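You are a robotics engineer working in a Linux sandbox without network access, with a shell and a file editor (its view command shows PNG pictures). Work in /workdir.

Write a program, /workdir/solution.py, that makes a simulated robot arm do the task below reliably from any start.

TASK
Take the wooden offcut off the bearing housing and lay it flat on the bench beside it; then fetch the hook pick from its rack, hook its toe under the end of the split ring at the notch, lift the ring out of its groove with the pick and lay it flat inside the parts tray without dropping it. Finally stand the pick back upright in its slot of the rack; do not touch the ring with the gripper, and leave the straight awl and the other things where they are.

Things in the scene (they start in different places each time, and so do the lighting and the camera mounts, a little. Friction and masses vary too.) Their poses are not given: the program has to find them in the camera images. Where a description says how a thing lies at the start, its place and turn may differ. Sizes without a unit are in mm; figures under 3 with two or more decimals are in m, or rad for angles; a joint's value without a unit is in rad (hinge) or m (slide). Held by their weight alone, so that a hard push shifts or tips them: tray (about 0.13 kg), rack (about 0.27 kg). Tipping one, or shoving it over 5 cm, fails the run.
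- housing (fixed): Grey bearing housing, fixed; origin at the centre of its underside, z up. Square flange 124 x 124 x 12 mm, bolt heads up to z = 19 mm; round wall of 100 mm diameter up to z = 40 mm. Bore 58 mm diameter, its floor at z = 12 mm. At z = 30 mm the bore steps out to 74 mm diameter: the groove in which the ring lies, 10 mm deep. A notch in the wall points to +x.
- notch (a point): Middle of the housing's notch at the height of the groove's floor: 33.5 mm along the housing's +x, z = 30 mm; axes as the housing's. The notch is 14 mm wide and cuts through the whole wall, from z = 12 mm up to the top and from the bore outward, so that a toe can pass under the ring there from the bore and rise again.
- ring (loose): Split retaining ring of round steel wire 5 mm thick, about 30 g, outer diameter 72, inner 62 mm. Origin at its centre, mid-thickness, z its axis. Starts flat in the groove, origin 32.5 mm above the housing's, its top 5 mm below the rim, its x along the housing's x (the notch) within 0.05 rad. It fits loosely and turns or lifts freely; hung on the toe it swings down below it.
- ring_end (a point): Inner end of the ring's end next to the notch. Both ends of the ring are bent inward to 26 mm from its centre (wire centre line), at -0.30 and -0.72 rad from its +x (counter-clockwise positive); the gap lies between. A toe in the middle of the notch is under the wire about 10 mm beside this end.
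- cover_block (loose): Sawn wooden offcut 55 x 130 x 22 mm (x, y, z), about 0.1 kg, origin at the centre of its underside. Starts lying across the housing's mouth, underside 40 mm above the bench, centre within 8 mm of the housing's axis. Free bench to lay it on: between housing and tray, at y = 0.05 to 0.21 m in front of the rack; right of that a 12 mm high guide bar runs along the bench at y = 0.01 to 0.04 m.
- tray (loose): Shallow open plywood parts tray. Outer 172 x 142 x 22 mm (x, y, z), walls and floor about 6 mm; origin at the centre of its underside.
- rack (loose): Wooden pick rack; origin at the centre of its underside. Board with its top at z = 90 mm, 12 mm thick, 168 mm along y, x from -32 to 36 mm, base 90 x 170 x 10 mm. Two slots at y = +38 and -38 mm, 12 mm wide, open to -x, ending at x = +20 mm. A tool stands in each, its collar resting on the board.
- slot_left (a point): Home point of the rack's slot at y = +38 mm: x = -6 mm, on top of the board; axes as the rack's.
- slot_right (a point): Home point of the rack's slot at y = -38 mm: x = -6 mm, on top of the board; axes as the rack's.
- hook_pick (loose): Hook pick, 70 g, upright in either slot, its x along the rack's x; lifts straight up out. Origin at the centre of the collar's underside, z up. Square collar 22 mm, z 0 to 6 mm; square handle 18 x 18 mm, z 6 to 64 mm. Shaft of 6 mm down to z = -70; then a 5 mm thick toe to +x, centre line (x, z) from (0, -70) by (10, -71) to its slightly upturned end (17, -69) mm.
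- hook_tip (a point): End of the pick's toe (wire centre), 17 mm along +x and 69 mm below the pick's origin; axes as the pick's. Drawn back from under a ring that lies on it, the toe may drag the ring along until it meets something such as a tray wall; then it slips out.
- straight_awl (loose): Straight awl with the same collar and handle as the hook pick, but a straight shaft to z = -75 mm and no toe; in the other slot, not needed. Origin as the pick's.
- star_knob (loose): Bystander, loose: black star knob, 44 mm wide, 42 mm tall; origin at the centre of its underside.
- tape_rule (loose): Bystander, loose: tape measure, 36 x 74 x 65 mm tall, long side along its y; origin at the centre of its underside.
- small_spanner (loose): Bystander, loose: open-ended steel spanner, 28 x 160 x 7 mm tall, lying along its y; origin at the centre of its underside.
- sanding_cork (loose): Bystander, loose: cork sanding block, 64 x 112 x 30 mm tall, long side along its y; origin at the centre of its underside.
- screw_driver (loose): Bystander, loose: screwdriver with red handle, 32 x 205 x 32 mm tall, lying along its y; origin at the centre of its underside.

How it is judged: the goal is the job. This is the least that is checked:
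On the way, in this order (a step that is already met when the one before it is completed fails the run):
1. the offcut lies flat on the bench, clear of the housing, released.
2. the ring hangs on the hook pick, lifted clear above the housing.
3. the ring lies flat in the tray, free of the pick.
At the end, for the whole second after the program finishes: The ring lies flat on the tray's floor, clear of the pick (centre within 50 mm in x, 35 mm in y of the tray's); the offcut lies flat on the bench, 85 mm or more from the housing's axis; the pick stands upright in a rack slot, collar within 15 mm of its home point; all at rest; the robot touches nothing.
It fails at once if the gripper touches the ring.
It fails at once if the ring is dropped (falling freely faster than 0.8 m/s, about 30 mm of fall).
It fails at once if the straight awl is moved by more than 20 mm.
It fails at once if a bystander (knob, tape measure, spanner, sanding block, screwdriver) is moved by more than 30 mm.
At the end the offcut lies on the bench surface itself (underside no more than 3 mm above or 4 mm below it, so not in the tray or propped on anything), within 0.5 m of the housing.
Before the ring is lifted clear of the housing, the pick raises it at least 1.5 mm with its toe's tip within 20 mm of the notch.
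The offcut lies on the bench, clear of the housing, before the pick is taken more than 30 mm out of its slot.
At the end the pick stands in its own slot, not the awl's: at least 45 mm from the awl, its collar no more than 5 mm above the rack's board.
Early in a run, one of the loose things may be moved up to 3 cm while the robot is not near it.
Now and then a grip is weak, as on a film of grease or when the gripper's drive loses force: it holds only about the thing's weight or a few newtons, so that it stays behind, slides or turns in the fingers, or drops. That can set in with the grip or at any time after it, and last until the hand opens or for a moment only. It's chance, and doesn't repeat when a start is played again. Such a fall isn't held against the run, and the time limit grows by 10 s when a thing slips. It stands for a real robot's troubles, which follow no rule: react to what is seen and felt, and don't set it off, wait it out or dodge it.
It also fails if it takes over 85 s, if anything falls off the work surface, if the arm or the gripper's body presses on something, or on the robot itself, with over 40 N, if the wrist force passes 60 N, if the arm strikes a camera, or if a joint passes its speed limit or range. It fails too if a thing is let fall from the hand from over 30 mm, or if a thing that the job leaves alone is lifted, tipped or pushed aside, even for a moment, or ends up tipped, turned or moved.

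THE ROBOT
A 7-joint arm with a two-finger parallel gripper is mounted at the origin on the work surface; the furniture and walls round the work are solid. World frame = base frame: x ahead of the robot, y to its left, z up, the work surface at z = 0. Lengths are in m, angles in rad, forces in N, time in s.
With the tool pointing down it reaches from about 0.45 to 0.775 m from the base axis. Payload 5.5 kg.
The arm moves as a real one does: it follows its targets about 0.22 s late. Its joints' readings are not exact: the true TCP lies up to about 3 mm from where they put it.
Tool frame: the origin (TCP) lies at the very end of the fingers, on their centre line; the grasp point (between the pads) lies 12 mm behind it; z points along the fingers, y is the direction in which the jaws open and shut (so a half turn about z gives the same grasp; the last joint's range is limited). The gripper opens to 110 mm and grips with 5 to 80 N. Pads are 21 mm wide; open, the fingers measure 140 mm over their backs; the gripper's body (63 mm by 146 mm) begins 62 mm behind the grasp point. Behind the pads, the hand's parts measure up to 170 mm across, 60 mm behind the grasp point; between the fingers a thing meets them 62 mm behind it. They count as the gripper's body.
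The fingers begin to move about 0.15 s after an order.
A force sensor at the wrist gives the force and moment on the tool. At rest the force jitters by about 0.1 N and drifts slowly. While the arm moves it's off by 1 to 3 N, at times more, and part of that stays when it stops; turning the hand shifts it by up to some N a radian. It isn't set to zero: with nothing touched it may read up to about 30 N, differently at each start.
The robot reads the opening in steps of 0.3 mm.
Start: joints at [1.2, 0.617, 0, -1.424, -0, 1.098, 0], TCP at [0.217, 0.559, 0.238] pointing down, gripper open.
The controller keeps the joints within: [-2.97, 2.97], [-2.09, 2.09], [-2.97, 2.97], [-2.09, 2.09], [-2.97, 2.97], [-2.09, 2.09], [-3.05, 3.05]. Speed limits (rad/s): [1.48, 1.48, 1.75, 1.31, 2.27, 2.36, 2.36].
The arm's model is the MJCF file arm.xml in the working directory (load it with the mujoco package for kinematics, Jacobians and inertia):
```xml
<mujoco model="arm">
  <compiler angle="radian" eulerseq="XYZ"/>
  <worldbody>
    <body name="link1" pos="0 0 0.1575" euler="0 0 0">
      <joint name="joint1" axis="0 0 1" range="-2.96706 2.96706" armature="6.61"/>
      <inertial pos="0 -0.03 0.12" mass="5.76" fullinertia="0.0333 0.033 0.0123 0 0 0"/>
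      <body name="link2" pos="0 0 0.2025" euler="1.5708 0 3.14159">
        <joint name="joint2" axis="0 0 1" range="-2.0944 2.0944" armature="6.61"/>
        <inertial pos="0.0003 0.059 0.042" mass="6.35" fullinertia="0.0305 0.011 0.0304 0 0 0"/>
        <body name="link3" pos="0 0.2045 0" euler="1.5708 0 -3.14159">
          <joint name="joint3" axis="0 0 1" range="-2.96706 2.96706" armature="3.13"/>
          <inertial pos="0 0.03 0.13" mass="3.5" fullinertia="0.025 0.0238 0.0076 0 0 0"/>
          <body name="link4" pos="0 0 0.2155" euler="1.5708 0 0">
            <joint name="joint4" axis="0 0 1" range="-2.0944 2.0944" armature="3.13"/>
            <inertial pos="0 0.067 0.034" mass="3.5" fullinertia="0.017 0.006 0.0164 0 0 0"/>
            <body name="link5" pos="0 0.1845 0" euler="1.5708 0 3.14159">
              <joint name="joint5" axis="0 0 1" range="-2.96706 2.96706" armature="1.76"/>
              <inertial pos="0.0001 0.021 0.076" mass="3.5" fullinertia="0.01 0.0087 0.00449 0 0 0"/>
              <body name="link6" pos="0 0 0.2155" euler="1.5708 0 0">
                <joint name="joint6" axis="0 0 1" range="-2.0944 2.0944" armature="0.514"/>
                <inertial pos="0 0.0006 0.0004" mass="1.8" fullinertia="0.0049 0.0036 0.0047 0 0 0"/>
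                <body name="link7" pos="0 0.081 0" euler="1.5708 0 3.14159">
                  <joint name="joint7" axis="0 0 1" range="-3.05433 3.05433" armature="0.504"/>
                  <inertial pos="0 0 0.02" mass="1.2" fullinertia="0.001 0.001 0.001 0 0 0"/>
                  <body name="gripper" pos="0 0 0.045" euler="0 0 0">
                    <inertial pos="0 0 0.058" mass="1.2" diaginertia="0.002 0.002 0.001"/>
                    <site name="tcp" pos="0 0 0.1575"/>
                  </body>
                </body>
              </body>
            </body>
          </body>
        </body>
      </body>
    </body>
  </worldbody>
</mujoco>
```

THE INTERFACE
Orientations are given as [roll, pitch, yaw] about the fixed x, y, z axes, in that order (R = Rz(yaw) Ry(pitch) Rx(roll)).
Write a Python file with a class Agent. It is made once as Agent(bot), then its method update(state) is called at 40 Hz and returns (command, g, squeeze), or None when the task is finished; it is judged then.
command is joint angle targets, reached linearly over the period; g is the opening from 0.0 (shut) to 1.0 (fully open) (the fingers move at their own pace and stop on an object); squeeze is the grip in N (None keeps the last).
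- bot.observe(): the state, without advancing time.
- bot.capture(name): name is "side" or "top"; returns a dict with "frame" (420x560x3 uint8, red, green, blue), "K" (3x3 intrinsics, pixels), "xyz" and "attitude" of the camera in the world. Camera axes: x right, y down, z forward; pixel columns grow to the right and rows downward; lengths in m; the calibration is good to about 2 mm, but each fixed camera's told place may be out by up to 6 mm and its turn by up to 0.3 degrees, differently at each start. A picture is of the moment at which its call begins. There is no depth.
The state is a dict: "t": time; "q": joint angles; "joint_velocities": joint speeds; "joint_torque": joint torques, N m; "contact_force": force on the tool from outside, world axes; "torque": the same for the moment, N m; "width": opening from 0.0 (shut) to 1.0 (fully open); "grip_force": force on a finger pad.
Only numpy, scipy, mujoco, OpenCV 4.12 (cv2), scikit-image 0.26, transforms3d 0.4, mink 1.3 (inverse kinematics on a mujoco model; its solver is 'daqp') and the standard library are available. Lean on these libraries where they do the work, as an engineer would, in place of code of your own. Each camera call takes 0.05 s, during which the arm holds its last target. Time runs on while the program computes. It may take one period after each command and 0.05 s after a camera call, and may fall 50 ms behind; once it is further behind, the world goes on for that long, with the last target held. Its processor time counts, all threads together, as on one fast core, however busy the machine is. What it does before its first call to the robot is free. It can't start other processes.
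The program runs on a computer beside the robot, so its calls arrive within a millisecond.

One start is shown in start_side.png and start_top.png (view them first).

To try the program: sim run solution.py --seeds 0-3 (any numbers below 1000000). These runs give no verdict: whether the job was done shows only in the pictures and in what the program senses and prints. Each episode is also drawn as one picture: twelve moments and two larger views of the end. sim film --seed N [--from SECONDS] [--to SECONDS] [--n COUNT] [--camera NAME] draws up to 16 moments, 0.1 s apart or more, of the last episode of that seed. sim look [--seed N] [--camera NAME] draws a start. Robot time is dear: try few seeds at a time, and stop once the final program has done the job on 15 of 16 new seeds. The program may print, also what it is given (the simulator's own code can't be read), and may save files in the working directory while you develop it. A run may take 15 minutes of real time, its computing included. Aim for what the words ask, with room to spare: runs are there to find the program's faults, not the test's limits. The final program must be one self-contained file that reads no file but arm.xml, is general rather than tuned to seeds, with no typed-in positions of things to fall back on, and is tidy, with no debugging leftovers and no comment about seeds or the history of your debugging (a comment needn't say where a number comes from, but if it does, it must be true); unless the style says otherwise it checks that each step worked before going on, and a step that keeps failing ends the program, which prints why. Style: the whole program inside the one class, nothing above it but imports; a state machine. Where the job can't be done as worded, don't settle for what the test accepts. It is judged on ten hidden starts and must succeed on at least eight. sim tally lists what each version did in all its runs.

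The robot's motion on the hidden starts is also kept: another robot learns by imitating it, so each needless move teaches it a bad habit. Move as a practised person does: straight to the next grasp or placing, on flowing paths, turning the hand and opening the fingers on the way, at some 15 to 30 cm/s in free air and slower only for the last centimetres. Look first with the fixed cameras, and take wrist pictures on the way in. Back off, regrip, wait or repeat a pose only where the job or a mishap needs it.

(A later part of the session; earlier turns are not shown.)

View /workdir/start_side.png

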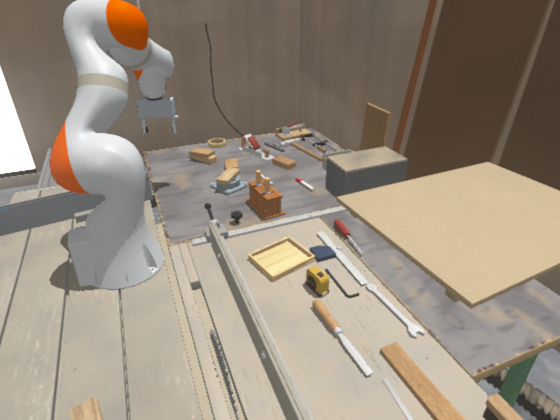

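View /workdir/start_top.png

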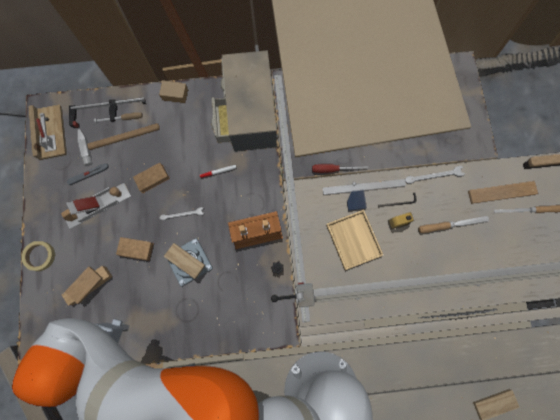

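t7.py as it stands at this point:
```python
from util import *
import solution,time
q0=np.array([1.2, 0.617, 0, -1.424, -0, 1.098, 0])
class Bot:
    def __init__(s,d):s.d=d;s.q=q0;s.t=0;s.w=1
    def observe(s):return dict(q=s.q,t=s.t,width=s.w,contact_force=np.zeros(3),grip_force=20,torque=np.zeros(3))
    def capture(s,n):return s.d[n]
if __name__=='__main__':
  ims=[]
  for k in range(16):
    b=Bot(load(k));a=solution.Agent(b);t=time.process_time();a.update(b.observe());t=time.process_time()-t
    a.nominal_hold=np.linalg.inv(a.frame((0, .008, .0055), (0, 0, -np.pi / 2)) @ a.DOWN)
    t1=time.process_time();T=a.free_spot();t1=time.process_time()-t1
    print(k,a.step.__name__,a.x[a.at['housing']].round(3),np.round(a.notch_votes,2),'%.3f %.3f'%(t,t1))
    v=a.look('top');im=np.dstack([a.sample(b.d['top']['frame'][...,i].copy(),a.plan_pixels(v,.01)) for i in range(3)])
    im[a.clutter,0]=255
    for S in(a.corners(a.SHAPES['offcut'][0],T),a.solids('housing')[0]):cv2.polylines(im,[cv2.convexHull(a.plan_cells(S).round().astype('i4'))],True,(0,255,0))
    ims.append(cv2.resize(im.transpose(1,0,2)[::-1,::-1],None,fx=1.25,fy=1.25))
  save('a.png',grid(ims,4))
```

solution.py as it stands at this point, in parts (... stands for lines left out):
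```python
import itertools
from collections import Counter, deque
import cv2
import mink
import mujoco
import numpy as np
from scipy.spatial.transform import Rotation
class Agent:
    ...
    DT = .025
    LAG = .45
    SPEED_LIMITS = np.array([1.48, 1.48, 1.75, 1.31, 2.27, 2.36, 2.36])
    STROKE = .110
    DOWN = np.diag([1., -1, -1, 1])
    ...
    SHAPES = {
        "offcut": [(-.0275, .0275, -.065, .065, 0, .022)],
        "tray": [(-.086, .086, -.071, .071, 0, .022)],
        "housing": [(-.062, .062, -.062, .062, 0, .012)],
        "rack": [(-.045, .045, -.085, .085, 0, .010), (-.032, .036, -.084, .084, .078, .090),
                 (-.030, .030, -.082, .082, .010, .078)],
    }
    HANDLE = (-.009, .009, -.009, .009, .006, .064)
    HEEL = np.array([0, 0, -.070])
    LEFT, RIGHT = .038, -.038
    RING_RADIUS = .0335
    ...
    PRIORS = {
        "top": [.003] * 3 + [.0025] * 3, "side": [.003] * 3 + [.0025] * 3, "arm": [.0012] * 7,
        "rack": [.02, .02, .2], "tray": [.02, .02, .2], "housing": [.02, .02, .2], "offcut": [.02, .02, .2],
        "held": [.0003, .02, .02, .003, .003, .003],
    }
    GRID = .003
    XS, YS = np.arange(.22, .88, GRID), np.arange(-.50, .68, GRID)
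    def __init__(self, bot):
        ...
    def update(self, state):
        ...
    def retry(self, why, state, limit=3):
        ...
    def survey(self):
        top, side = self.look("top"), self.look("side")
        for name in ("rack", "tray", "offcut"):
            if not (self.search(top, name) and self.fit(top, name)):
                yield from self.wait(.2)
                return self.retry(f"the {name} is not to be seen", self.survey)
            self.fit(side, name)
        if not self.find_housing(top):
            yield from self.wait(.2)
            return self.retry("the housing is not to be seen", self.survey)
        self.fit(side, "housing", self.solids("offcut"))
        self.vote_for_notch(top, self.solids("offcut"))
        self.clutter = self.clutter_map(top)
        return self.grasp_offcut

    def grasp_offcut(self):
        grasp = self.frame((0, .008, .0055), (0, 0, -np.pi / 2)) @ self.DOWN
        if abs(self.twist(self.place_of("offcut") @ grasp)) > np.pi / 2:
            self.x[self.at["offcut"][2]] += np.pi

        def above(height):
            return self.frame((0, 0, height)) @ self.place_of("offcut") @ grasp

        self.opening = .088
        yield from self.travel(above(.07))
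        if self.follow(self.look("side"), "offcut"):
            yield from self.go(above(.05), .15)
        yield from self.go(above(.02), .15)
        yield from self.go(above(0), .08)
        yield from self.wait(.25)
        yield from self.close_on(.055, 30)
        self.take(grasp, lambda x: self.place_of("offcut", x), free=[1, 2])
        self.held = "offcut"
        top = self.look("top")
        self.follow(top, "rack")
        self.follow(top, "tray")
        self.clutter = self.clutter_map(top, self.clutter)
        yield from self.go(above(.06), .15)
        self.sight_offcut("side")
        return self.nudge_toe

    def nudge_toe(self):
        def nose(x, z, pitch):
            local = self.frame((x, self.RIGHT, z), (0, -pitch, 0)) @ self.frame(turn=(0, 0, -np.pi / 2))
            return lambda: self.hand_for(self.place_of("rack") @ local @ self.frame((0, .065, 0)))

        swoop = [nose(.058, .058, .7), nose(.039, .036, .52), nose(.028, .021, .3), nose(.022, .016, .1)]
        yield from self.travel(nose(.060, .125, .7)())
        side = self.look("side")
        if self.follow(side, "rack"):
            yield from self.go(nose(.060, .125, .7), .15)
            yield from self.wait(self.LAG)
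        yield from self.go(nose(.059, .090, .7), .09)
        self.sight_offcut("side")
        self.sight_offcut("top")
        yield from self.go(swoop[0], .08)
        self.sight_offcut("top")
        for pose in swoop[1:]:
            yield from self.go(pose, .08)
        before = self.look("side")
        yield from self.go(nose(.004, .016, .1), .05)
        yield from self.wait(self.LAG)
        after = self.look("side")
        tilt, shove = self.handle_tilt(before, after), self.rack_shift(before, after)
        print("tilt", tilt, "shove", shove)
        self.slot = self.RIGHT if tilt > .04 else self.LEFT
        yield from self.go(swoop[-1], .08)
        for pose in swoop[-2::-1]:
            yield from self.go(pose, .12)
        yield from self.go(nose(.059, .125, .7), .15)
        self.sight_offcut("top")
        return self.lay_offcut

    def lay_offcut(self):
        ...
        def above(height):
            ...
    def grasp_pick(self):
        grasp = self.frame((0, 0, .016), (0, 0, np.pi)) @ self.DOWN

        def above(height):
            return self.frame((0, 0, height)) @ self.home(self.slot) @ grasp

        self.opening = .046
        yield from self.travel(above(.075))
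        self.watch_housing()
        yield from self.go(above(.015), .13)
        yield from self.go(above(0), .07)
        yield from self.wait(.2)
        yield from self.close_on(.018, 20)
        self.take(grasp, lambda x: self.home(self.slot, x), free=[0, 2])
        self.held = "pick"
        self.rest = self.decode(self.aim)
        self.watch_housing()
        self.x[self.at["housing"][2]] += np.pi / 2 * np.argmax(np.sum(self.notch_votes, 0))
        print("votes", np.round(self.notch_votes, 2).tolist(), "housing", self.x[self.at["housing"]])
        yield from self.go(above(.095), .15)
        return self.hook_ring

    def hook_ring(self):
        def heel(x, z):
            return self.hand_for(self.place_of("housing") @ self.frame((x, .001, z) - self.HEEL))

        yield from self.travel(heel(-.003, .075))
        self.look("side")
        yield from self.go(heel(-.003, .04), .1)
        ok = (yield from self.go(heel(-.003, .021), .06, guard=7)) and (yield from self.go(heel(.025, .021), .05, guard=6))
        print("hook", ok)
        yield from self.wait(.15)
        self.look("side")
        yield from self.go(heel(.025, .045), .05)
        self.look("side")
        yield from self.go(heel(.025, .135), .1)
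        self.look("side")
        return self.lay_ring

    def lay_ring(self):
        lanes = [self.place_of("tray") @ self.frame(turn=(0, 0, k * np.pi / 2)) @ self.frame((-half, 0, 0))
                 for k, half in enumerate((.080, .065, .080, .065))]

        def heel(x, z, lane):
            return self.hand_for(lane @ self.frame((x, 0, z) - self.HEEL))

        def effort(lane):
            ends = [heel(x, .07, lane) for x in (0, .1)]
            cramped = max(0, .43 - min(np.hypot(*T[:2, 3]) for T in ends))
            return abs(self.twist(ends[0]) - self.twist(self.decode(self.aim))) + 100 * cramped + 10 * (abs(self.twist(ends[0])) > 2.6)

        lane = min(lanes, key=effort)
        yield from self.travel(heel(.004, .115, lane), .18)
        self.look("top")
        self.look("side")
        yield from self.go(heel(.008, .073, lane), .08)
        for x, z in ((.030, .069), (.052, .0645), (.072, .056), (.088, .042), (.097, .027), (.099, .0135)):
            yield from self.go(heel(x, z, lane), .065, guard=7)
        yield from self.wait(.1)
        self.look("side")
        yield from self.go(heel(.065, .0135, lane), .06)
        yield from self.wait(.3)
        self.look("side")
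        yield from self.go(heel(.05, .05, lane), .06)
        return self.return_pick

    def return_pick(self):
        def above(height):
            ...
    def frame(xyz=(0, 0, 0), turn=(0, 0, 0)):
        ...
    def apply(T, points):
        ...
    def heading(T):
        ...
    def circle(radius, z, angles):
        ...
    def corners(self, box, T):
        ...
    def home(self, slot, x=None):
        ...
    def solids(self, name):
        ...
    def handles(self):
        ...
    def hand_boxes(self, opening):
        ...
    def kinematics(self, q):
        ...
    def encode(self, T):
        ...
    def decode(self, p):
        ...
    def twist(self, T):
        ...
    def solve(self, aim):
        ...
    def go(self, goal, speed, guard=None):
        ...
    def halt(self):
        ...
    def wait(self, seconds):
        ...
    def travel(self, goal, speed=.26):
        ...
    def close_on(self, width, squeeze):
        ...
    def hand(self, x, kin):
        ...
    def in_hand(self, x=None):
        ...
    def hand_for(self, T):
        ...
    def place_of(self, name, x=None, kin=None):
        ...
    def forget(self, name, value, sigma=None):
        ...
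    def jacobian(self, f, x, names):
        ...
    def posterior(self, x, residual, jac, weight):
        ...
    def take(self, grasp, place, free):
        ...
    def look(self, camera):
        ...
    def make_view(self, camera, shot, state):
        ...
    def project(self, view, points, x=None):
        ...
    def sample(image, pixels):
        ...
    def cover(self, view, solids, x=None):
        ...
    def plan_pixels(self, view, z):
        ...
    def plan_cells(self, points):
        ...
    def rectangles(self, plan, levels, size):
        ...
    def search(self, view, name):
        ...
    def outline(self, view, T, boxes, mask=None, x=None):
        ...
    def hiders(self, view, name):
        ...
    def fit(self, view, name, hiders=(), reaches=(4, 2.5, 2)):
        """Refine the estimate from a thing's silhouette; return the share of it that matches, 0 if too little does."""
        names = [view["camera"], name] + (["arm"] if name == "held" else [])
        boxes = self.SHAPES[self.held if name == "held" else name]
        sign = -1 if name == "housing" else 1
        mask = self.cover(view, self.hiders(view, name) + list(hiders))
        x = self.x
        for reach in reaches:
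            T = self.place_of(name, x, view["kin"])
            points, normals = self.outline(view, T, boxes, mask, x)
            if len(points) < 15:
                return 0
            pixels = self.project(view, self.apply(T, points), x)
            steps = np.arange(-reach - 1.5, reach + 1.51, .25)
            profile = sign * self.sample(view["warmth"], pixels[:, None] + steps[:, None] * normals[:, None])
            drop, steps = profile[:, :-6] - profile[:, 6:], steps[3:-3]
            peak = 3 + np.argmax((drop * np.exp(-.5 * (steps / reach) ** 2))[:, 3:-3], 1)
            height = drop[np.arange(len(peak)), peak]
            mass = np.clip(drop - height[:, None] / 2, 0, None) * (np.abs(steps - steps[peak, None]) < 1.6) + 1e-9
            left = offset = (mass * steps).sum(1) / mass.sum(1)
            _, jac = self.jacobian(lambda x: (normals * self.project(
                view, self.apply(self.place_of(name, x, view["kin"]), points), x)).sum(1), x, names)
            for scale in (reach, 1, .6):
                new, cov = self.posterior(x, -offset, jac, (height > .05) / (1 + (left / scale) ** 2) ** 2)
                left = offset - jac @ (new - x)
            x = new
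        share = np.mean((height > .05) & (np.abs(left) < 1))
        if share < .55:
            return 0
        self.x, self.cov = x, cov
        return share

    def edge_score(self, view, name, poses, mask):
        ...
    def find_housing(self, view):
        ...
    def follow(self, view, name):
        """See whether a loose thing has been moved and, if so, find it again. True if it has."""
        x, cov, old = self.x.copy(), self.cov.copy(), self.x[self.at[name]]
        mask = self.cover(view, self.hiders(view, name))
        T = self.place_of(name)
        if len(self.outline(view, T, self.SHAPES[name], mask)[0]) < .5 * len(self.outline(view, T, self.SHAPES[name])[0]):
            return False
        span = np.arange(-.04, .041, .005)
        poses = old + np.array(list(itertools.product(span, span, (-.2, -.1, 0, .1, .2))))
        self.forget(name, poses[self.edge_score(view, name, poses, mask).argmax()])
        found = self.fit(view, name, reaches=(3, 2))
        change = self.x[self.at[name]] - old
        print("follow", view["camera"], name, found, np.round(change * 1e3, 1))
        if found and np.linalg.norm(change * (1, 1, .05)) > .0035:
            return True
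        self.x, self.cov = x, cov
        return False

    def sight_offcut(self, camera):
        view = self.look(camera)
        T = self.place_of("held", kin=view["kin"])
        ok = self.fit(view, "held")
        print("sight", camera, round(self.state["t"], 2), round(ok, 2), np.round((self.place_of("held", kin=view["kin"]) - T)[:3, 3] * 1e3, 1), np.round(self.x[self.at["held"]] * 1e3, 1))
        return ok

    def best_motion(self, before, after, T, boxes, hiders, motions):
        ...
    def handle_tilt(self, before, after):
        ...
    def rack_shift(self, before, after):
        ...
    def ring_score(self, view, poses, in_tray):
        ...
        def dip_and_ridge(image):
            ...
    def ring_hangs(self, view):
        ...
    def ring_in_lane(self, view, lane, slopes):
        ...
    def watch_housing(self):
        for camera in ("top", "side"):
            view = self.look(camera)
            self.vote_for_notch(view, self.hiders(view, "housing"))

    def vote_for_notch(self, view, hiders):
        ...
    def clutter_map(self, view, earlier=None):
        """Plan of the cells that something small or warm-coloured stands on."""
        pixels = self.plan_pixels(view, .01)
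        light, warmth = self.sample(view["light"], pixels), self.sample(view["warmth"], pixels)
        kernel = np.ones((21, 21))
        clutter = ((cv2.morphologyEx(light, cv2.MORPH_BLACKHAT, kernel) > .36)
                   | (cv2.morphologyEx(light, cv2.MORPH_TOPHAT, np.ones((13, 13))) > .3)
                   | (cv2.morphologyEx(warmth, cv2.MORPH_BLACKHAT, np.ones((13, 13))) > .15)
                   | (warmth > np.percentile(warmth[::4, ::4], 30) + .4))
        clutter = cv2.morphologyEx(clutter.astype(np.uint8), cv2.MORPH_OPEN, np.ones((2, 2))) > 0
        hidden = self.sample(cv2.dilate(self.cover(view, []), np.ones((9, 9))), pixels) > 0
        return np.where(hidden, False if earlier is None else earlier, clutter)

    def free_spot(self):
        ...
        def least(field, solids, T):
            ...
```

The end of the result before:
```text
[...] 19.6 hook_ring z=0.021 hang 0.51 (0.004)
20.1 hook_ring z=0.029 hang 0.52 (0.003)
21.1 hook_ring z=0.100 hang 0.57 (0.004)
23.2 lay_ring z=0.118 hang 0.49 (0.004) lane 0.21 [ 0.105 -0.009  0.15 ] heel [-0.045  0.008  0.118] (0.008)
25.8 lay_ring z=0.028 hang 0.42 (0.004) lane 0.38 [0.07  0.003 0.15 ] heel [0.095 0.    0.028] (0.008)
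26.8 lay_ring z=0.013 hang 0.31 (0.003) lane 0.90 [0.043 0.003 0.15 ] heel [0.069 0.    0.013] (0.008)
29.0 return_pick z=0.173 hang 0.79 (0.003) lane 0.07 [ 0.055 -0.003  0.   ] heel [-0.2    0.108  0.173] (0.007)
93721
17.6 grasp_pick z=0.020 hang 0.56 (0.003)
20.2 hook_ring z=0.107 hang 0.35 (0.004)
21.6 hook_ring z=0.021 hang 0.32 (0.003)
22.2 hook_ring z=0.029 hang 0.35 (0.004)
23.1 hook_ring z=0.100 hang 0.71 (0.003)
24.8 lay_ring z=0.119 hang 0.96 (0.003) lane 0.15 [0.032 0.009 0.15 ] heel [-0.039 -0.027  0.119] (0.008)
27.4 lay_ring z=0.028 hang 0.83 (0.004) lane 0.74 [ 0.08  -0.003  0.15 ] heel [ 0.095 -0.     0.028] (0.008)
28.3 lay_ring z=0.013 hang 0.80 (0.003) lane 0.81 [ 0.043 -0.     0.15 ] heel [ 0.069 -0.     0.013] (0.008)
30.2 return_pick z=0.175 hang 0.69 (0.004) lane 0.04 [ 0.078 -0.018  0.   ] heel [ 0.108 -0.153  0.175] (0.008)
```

```bash
cd /workdir; python - <<'E'
s=open('solution.py').read()
def rep(a,b):
    global s
    assert a in s,a
    s=s.replace(a,b)
rep('''        yield from self.wait(.1)
        self.look("side")
        yield from self.go(heel(.065, .0135, lane), .06)
        yield from self.wait(.3)
        self.look("side")
        yield from self.go(heel(.05, .05, lane), .06)
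''','''        yield from self.go(heel(.056, .0135, lane), .07)
        score, (centre, _, _) = self.ring_in_lane(self.look("side"), lane, (0, .15))
        print("lane", score, centre)
        back = max(.029, centre - .022)
        yield from self.go(heel(back, .0135, lane), .07)
        yield from self.wait(.25)
        self.look("side")
        yield from self.go(heel(back + .003, .04, lane), .12)
''')
rep('''        self.look("side")
        yield from self.go(heel(.025, .045), .05)
        self.look("side")
''','''        yield from self.go(heel(.025, .045), .05)
''')
rep('''        self.look("top")
        self.look("side")
        yield from self.go(heel(.008''','''        self.look("side")
        yield from self.go(heel(.008''')
rep('''            view = self.look(camera)
            self.vote''','''            view = self.look(camera)
            self.follow(view, "tray")
            self.vote''')
rep('''        print("tilt", tilt''','''        self.follow(after, "tray")
        print("tilt", tilt''')
rep("left = offset = (mass * steps).sum(1) / mass.sum(1)",'left = offset = (mass * steps).sum(1) / mass.sum(1) + (.22 if name == "rack" else .08)')
rep("np.linalg.norm(change * (1, 1, .05)) > .0035","np.linalg.norm(change * (1, 1, .035)) > .0045")
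rep('''        kernel = np.ones((21, 21))
        clutter = ((cv2.morphologyEx(light, cv2.MORPH_BLACKHAT, kernel) > .36)
                   | (cv2.morphologyEx(light, cv2.MORPH_TOPHAT, np.ones((13, 13))) > .3)
                   | (cv2.morphologyEx(warmth, cv2.MORPH_BLACKHAT, np.ones((13, 13))) > .15)
''','''        clutter = ((cv2.morphologyEx(light, cv2.MORPH_BLACKHAT, np.ones((21, 21))) > .36)
                   | (cv2.morphologyEx(light - warmth, cv2.MORPH_TOPHAT, np.ones((15, 15))) > .27)
''')
rep('''        print("follow", view["camera"], name, found, np.round(change * 1e3, 1))
''','''        if np.linalg.norm(change * (1, 1, .035)) > .002: print("follow", self.state["t"], view["camera"], name, found, np.round(change * 1e3, 1))
''')
rep("np.round(self.notch_votes, 2).tolist()","np.round(np.array(self.notch_votes, float), 2).tolist()")
open('solution.py','w').write(s)
E
python t7.py >/dev/null; cat solution.py devtail.py > dev.py; sim run dev.py --seeds 4-9 | grep -v -- '->'
```

View /workdir/a.png

```text
seed 4: ran (32.82 s)
  peaks (forces smoothed over 0.04 s; joint_speed as a share of its limit): {'wrist_N': 10.31, 'joint_speed': 0.62}
  printed:
    LOG 16140
    follow 1.25 side offcut 0.8524590163934426 [-2.5 -1.2 29.8]
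    follow 2.65 top tray 0.9257142857142857 [18.2 -8.6 -0.4]
    sight side 3.12 0.91 [-0.1  0.  -0. ] [-0.  -0.2 -0.3  0.2 -0.1  0. ]
    sight side 5.28 0.8 [1.1 0.5 1. ] [-0.   1.4 -0.2  0.2 -0.2  0. ]
    sight top 5.28 0.97 [ 0.7 -0.6  0.8] [ 0.   2.8  0.3  0.4 -0.1 -0.3]
    sight top 5.83 1.0 [ 0.1 -0.2  0.1] [ 0.   3.   0.4  0.5 -0.1 -0.3]
    tilt 0.12000000000000005 shove 1.734723475976807e-17
    sight top 9.38 1.0 [ 0.1 -0.   0.1] [ 0.   3.1  0.5  0.5 -0.1 -0.3]
    spot [0.424 0.13 ] -1.58 gap 0.026269501
    follow 10.925 top tray 0.9142857142857143 [ -2.6   0.7 -11.3]
    follow 10.925 side tray 0.9935897435897436 [-2.  -0.4 -3.3]
    follow 13.3 top tray 0.8994082840236687 [ -2.5   0.7 -11.5]
    follow 14.775 top tray 0.8368794326241135 [-2.5  0.6 -9.7]
    votes [[0.0, 0.0, 0.0, 0.0], [-0.02, 0.05, -0.02, 0.62], [-0.01, -0.0, -0.04, 0.3], [-0.02, 0.06, -0.01, 0.6], [-0.01, -0.0, -0.04, 0.3], [-0.02, 0.06, -0.02, 0.62], [-0.01, -0.0, -0.04, 0.3]] housing [0.45186466 0.4482072  5.18783658]
    hook True
    lane 0.9597367 0.05500000000000002
seed 5: ran (38.33 s)
  peaks (forces smoothed over 0.04 s; joint_speed as a share of its limit): {'wrist_N': 9.7, 'joint_speed': 0.57}
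  printed:
    LOG 78785
    follow 5.475 top tray 1.0 [-25.9  11.3  -0.2]
    sight side 5.95 1.0 [-0.1 -0.4 -0.1] [-0.   0.6 -0.3 -0.3  0.  -0. ]
    sight side 9.07 0 [0. 0. 0.] [-0.   0.6 -0.3 -0.3  0.  -0. ]
    sight top 9.07 0.89 [-0.1  0.4  0. ] [-0.1  0.6 -0.4 -0.3 -0.   0.2]
    sight top 9.57 0.92 [-0.   0.1 -0. ] [-0.1  0.6 -0.4 -0.3 -0.   0.2]
    tilt 0.010000000000000009 shove 1.734723475976807e-17
    sight top 13.18 0.92 [0. 0. 0.] [-0.1  0.6 -0.4 -0.3 -0.   0.2]
    spot [0.424 0.16 ] -0.92 gap 0.0307566
    votes [[0.0, 0.0, 0.01, 0.0], [0.15, 0.01, 0.01, 0.03], [0.64, 0.01, -0.01, 0.05], [0.15, 0.0, 0.01, 0.02], [0.64, 0.01, -0.0, 0.04], [0.16, 0.0, 0.01, 0.03], [0.64, 0.01, -0.0, 0.05]] housing [ 0.43825183 -0.28187673 -0.55462268]
    hook True
    lane 0.9612548 0.05500000000000002
seed 6: ran (31.97 s)
  peaks (forces smoothed over 0.04 s; joint_speed as a share of its limit): {'wrist_N': 10.6, 'joint_speed': 0.53}
  printed:
    LOG 84220
    follow 1.5 side offcut 1.0 [-0.2 -2.5 -4.1]
    follow 2.9 top tray 1.0 [ 2.6 23.7 -2.3]
    sight side 3.38 1.0 [ 0.1  0.  -0.1] [ 0.   0.1 -0.3 -0.   0.   0. ]
    sight side 5.75 0.92 [-1.7  0.8 -1.4] [ 0.  -2.3 -0.3 -0.2 -0.1  0.1]
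    sight top 5.75 0.76 [-0.8  0.7 -0.9] [-0.1 -3.6 -0.5 -0.2 -0.2  0.2]
    sight top 6.22 0.94 [-0.3  0.4 -0.3] [-0.1 -4.1 -0.6 -0.3 -0.2  0.2]
    tilt 0.11000000000000004 shove 1.734723475976807e-17
    sight top 9.85 0.91 [-0.   0.1 -0.1] [-0.1 -4.2 -0.6 -0.3 -0.3  0.2]
    spot [0.526 0.208] -1.87 gap 0.0212979
    votes [[0.34, 0.0, 0.0, 0.0], [0.0, 0.0, 0.0, 0.0], [0.04, -0.03, 0.0, -0.03], [0.0, 0.0, 0.0, 0.0], [0.32, -0.03, 0.01, -0.03], [0.0, -0.01, 0.0, 0.0], [0.31, -0.03, 0.0, -0.02]] housing [ 0.38301108  0.26425544 -0.33192785]
    hook True
    lane 0.9768435 0.05750000000000002
seed 7: ran (37.3 s)
  peaks (forces smoothed over 0.04 s; joint_speed as a share of its limit): {'wrist_N': 10.03, 'joint_speed': 0.68}
  printed:
    LOG 79329
    follow 4.75 top tray 1.0 [-14.1  -8.7  -1.4]
    sight side 5.22 0.98 [-0.5 -0.2 -0.1] [-0.  -0.9 -0.3  0.4 -0.1  0. ]
    sight side 7.8 0.83 [0.6 0.8 0.6] [-0.  -0.3 -0.4  0.5 -0.2  0.2]
    sight top 7.8 1.0 [-2.   0.5 -1.7] [-0.  -3.  -0.6  0.6 -0.2  0.9]
    sight top 8.3 1.0 [-0.3  0.1 -0.2] [-0.  -3.4 -0.6  0.7 -0.2  1.1]
    tilt 0.010000000000000009 shove 1.734723475976807e-17
    sight top 11.97 0.97 [-0.  0. -0.] [-0.  -3.3 -0.6  0.7 -0.3  1.1]
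    spot [0.424 0.142] -1.34 gap 0.0307566
    votes [[0.0, 0.0, 0.02, 0.0], [0.03, -0.01, 0.02, -0.01], [0.48, 0.01, 0.0, -0.05], [0.04, 0.0, 0.03, -0.01], [0.49, 0.01, 0.0, -0.04], [0.04, -0.01, 0.03, -0.0], [0.49, 0.01, 0.0, -0.05]] housing [ 0.46027545 -0.14589647 -0.7094732 ]
    hook True
    lane 0.7889048 0.05000000000000002
seed 8: ran (33.9 s)
  peaks (forces smoothed over 0.04 s; joint_speed as a share of its limit): {'wrist_N': 9.89, 'joint_speed': 0.55}
  printed:
    LOG 12832
    follow 1.125 side offcut 1.0 [-0.5 -2.8  9.2]
    follow 2.525 top tray 1.0 [15.2  2.9  1. ]
    sight side 3.0 1.0 [-0. -0. -0.] [ 0.  -0.  -0.2 -0.1 -0.1 -0. ]
    sight side 5.3 1.0 [0.7 0.2 0.2] [ 0.   0.3 -0.6 -0.2 -0.1 -0.1]
    sight top 5.3 1.0 [0.4 0.1 0.1] [ 0.   0.5 -0.8 -0.3 -0.1 -0.1]
    sight top 5.8 1.0 [ 0.1 -0.   0.1] [ 0.   0.6 -0.9 -0.4 -0.1 -0.1]
    tilt 1.3877787807814457e-17 shove 1.734723475976807e-17
    sight top 9.35 1.0 [ 0. -0.  0.] [ 0.   0.6 -0.9 -0.4 -0.1 -0. ]
    spot [0.406 0.178] -1.26 gap 0.025405802
    votes [[0.0, 0.0, 0.0, 0.0], [-0.01, 0.15, -0.01, 0.0], [-0.03, 0.08, -0.02, 0.07], [0.0, 0.14, -0.01, -0.0], [-0.03, 0.07, -0.02, 0.08], [0.0, 0.15, -0.01, -0.01], [-0.03, 0.07, -0.02, 0.07]] housing [0.36054389 0.3951825  0.75192956]
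    hook True
    lane 0.78632104 0.05750000000000002
seed 9: ran (36.45 s)
  peaks (forces smoothed over 0.04 s; joint_speed as a share of its limit): {'wrist_N': 7.99, 'joint_speed': 0.67}
  printed:
    LOG 75803
    follow 5.125 top tray 1.0 [18.   6.7 -2.2]
    sight side 5.6 0.98 [ 0.3 -0.1 -0. ] [-0.   0.5 -0.2 -0.4 -0.1 -0.2]
    sight side 8.18 0.98 [2.3 0.2 2. ] [-0.   3.5 -0.2 -0.4 -0.3 -0.2]
    sight top 8.18 0.88 [-0.4  0.2 -0.2] [-0.1  3.1 -0.1 -0.4 -0.4 -0.1]
    sight top 8.7 0.85 [-0.1 -0.  -0. ] [-0.1  3.  -0.1 -0.4 -0.4 -0.1]
    tilt 0.09000000000000002 shove 1.734723475976807e-17
    sight top 12.38 0.76 [ 0.  -0.1  0. ] [-0.1  3.  -0.1 -0.4 -0.5 -0.2]
    spot [0.424 0.172] -1.62 gap 0.0316203
    votes [[0.0, 0.0, 0.0, -0.02], [0.01, 0.52, -0.0, 0.01], [-0.04, 0.04, -0.01, 0.03], [0.0, 0.55, -0.0, 0.01], [-0.04, 0.04, -0.02, 0.04], [0.0, 0.55, 0.0, 0.01], [-0.04, 0.04, -0.01, 0.03]] housing [ 0.45980344 -0.2182951   0.72327883]
    hook True
    lane 0.77763665 0.05750000000000002
seed 4 drawn, picture: /workdir/pics/film_28_4.png
seed 5 drawn, picture: /workdir/pics/film_28_5.png
seed 6 drawn, picture: /workdir/pics/film_28_6.png
seed 7 drawn, picture: /workdir/pics/film_28_7.png
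seed 8 drawn, picture: /workdir/pics/film_28_8.png
seed 9 drawn, picture: /workdir/pics/film_28_9.png
6 run
```

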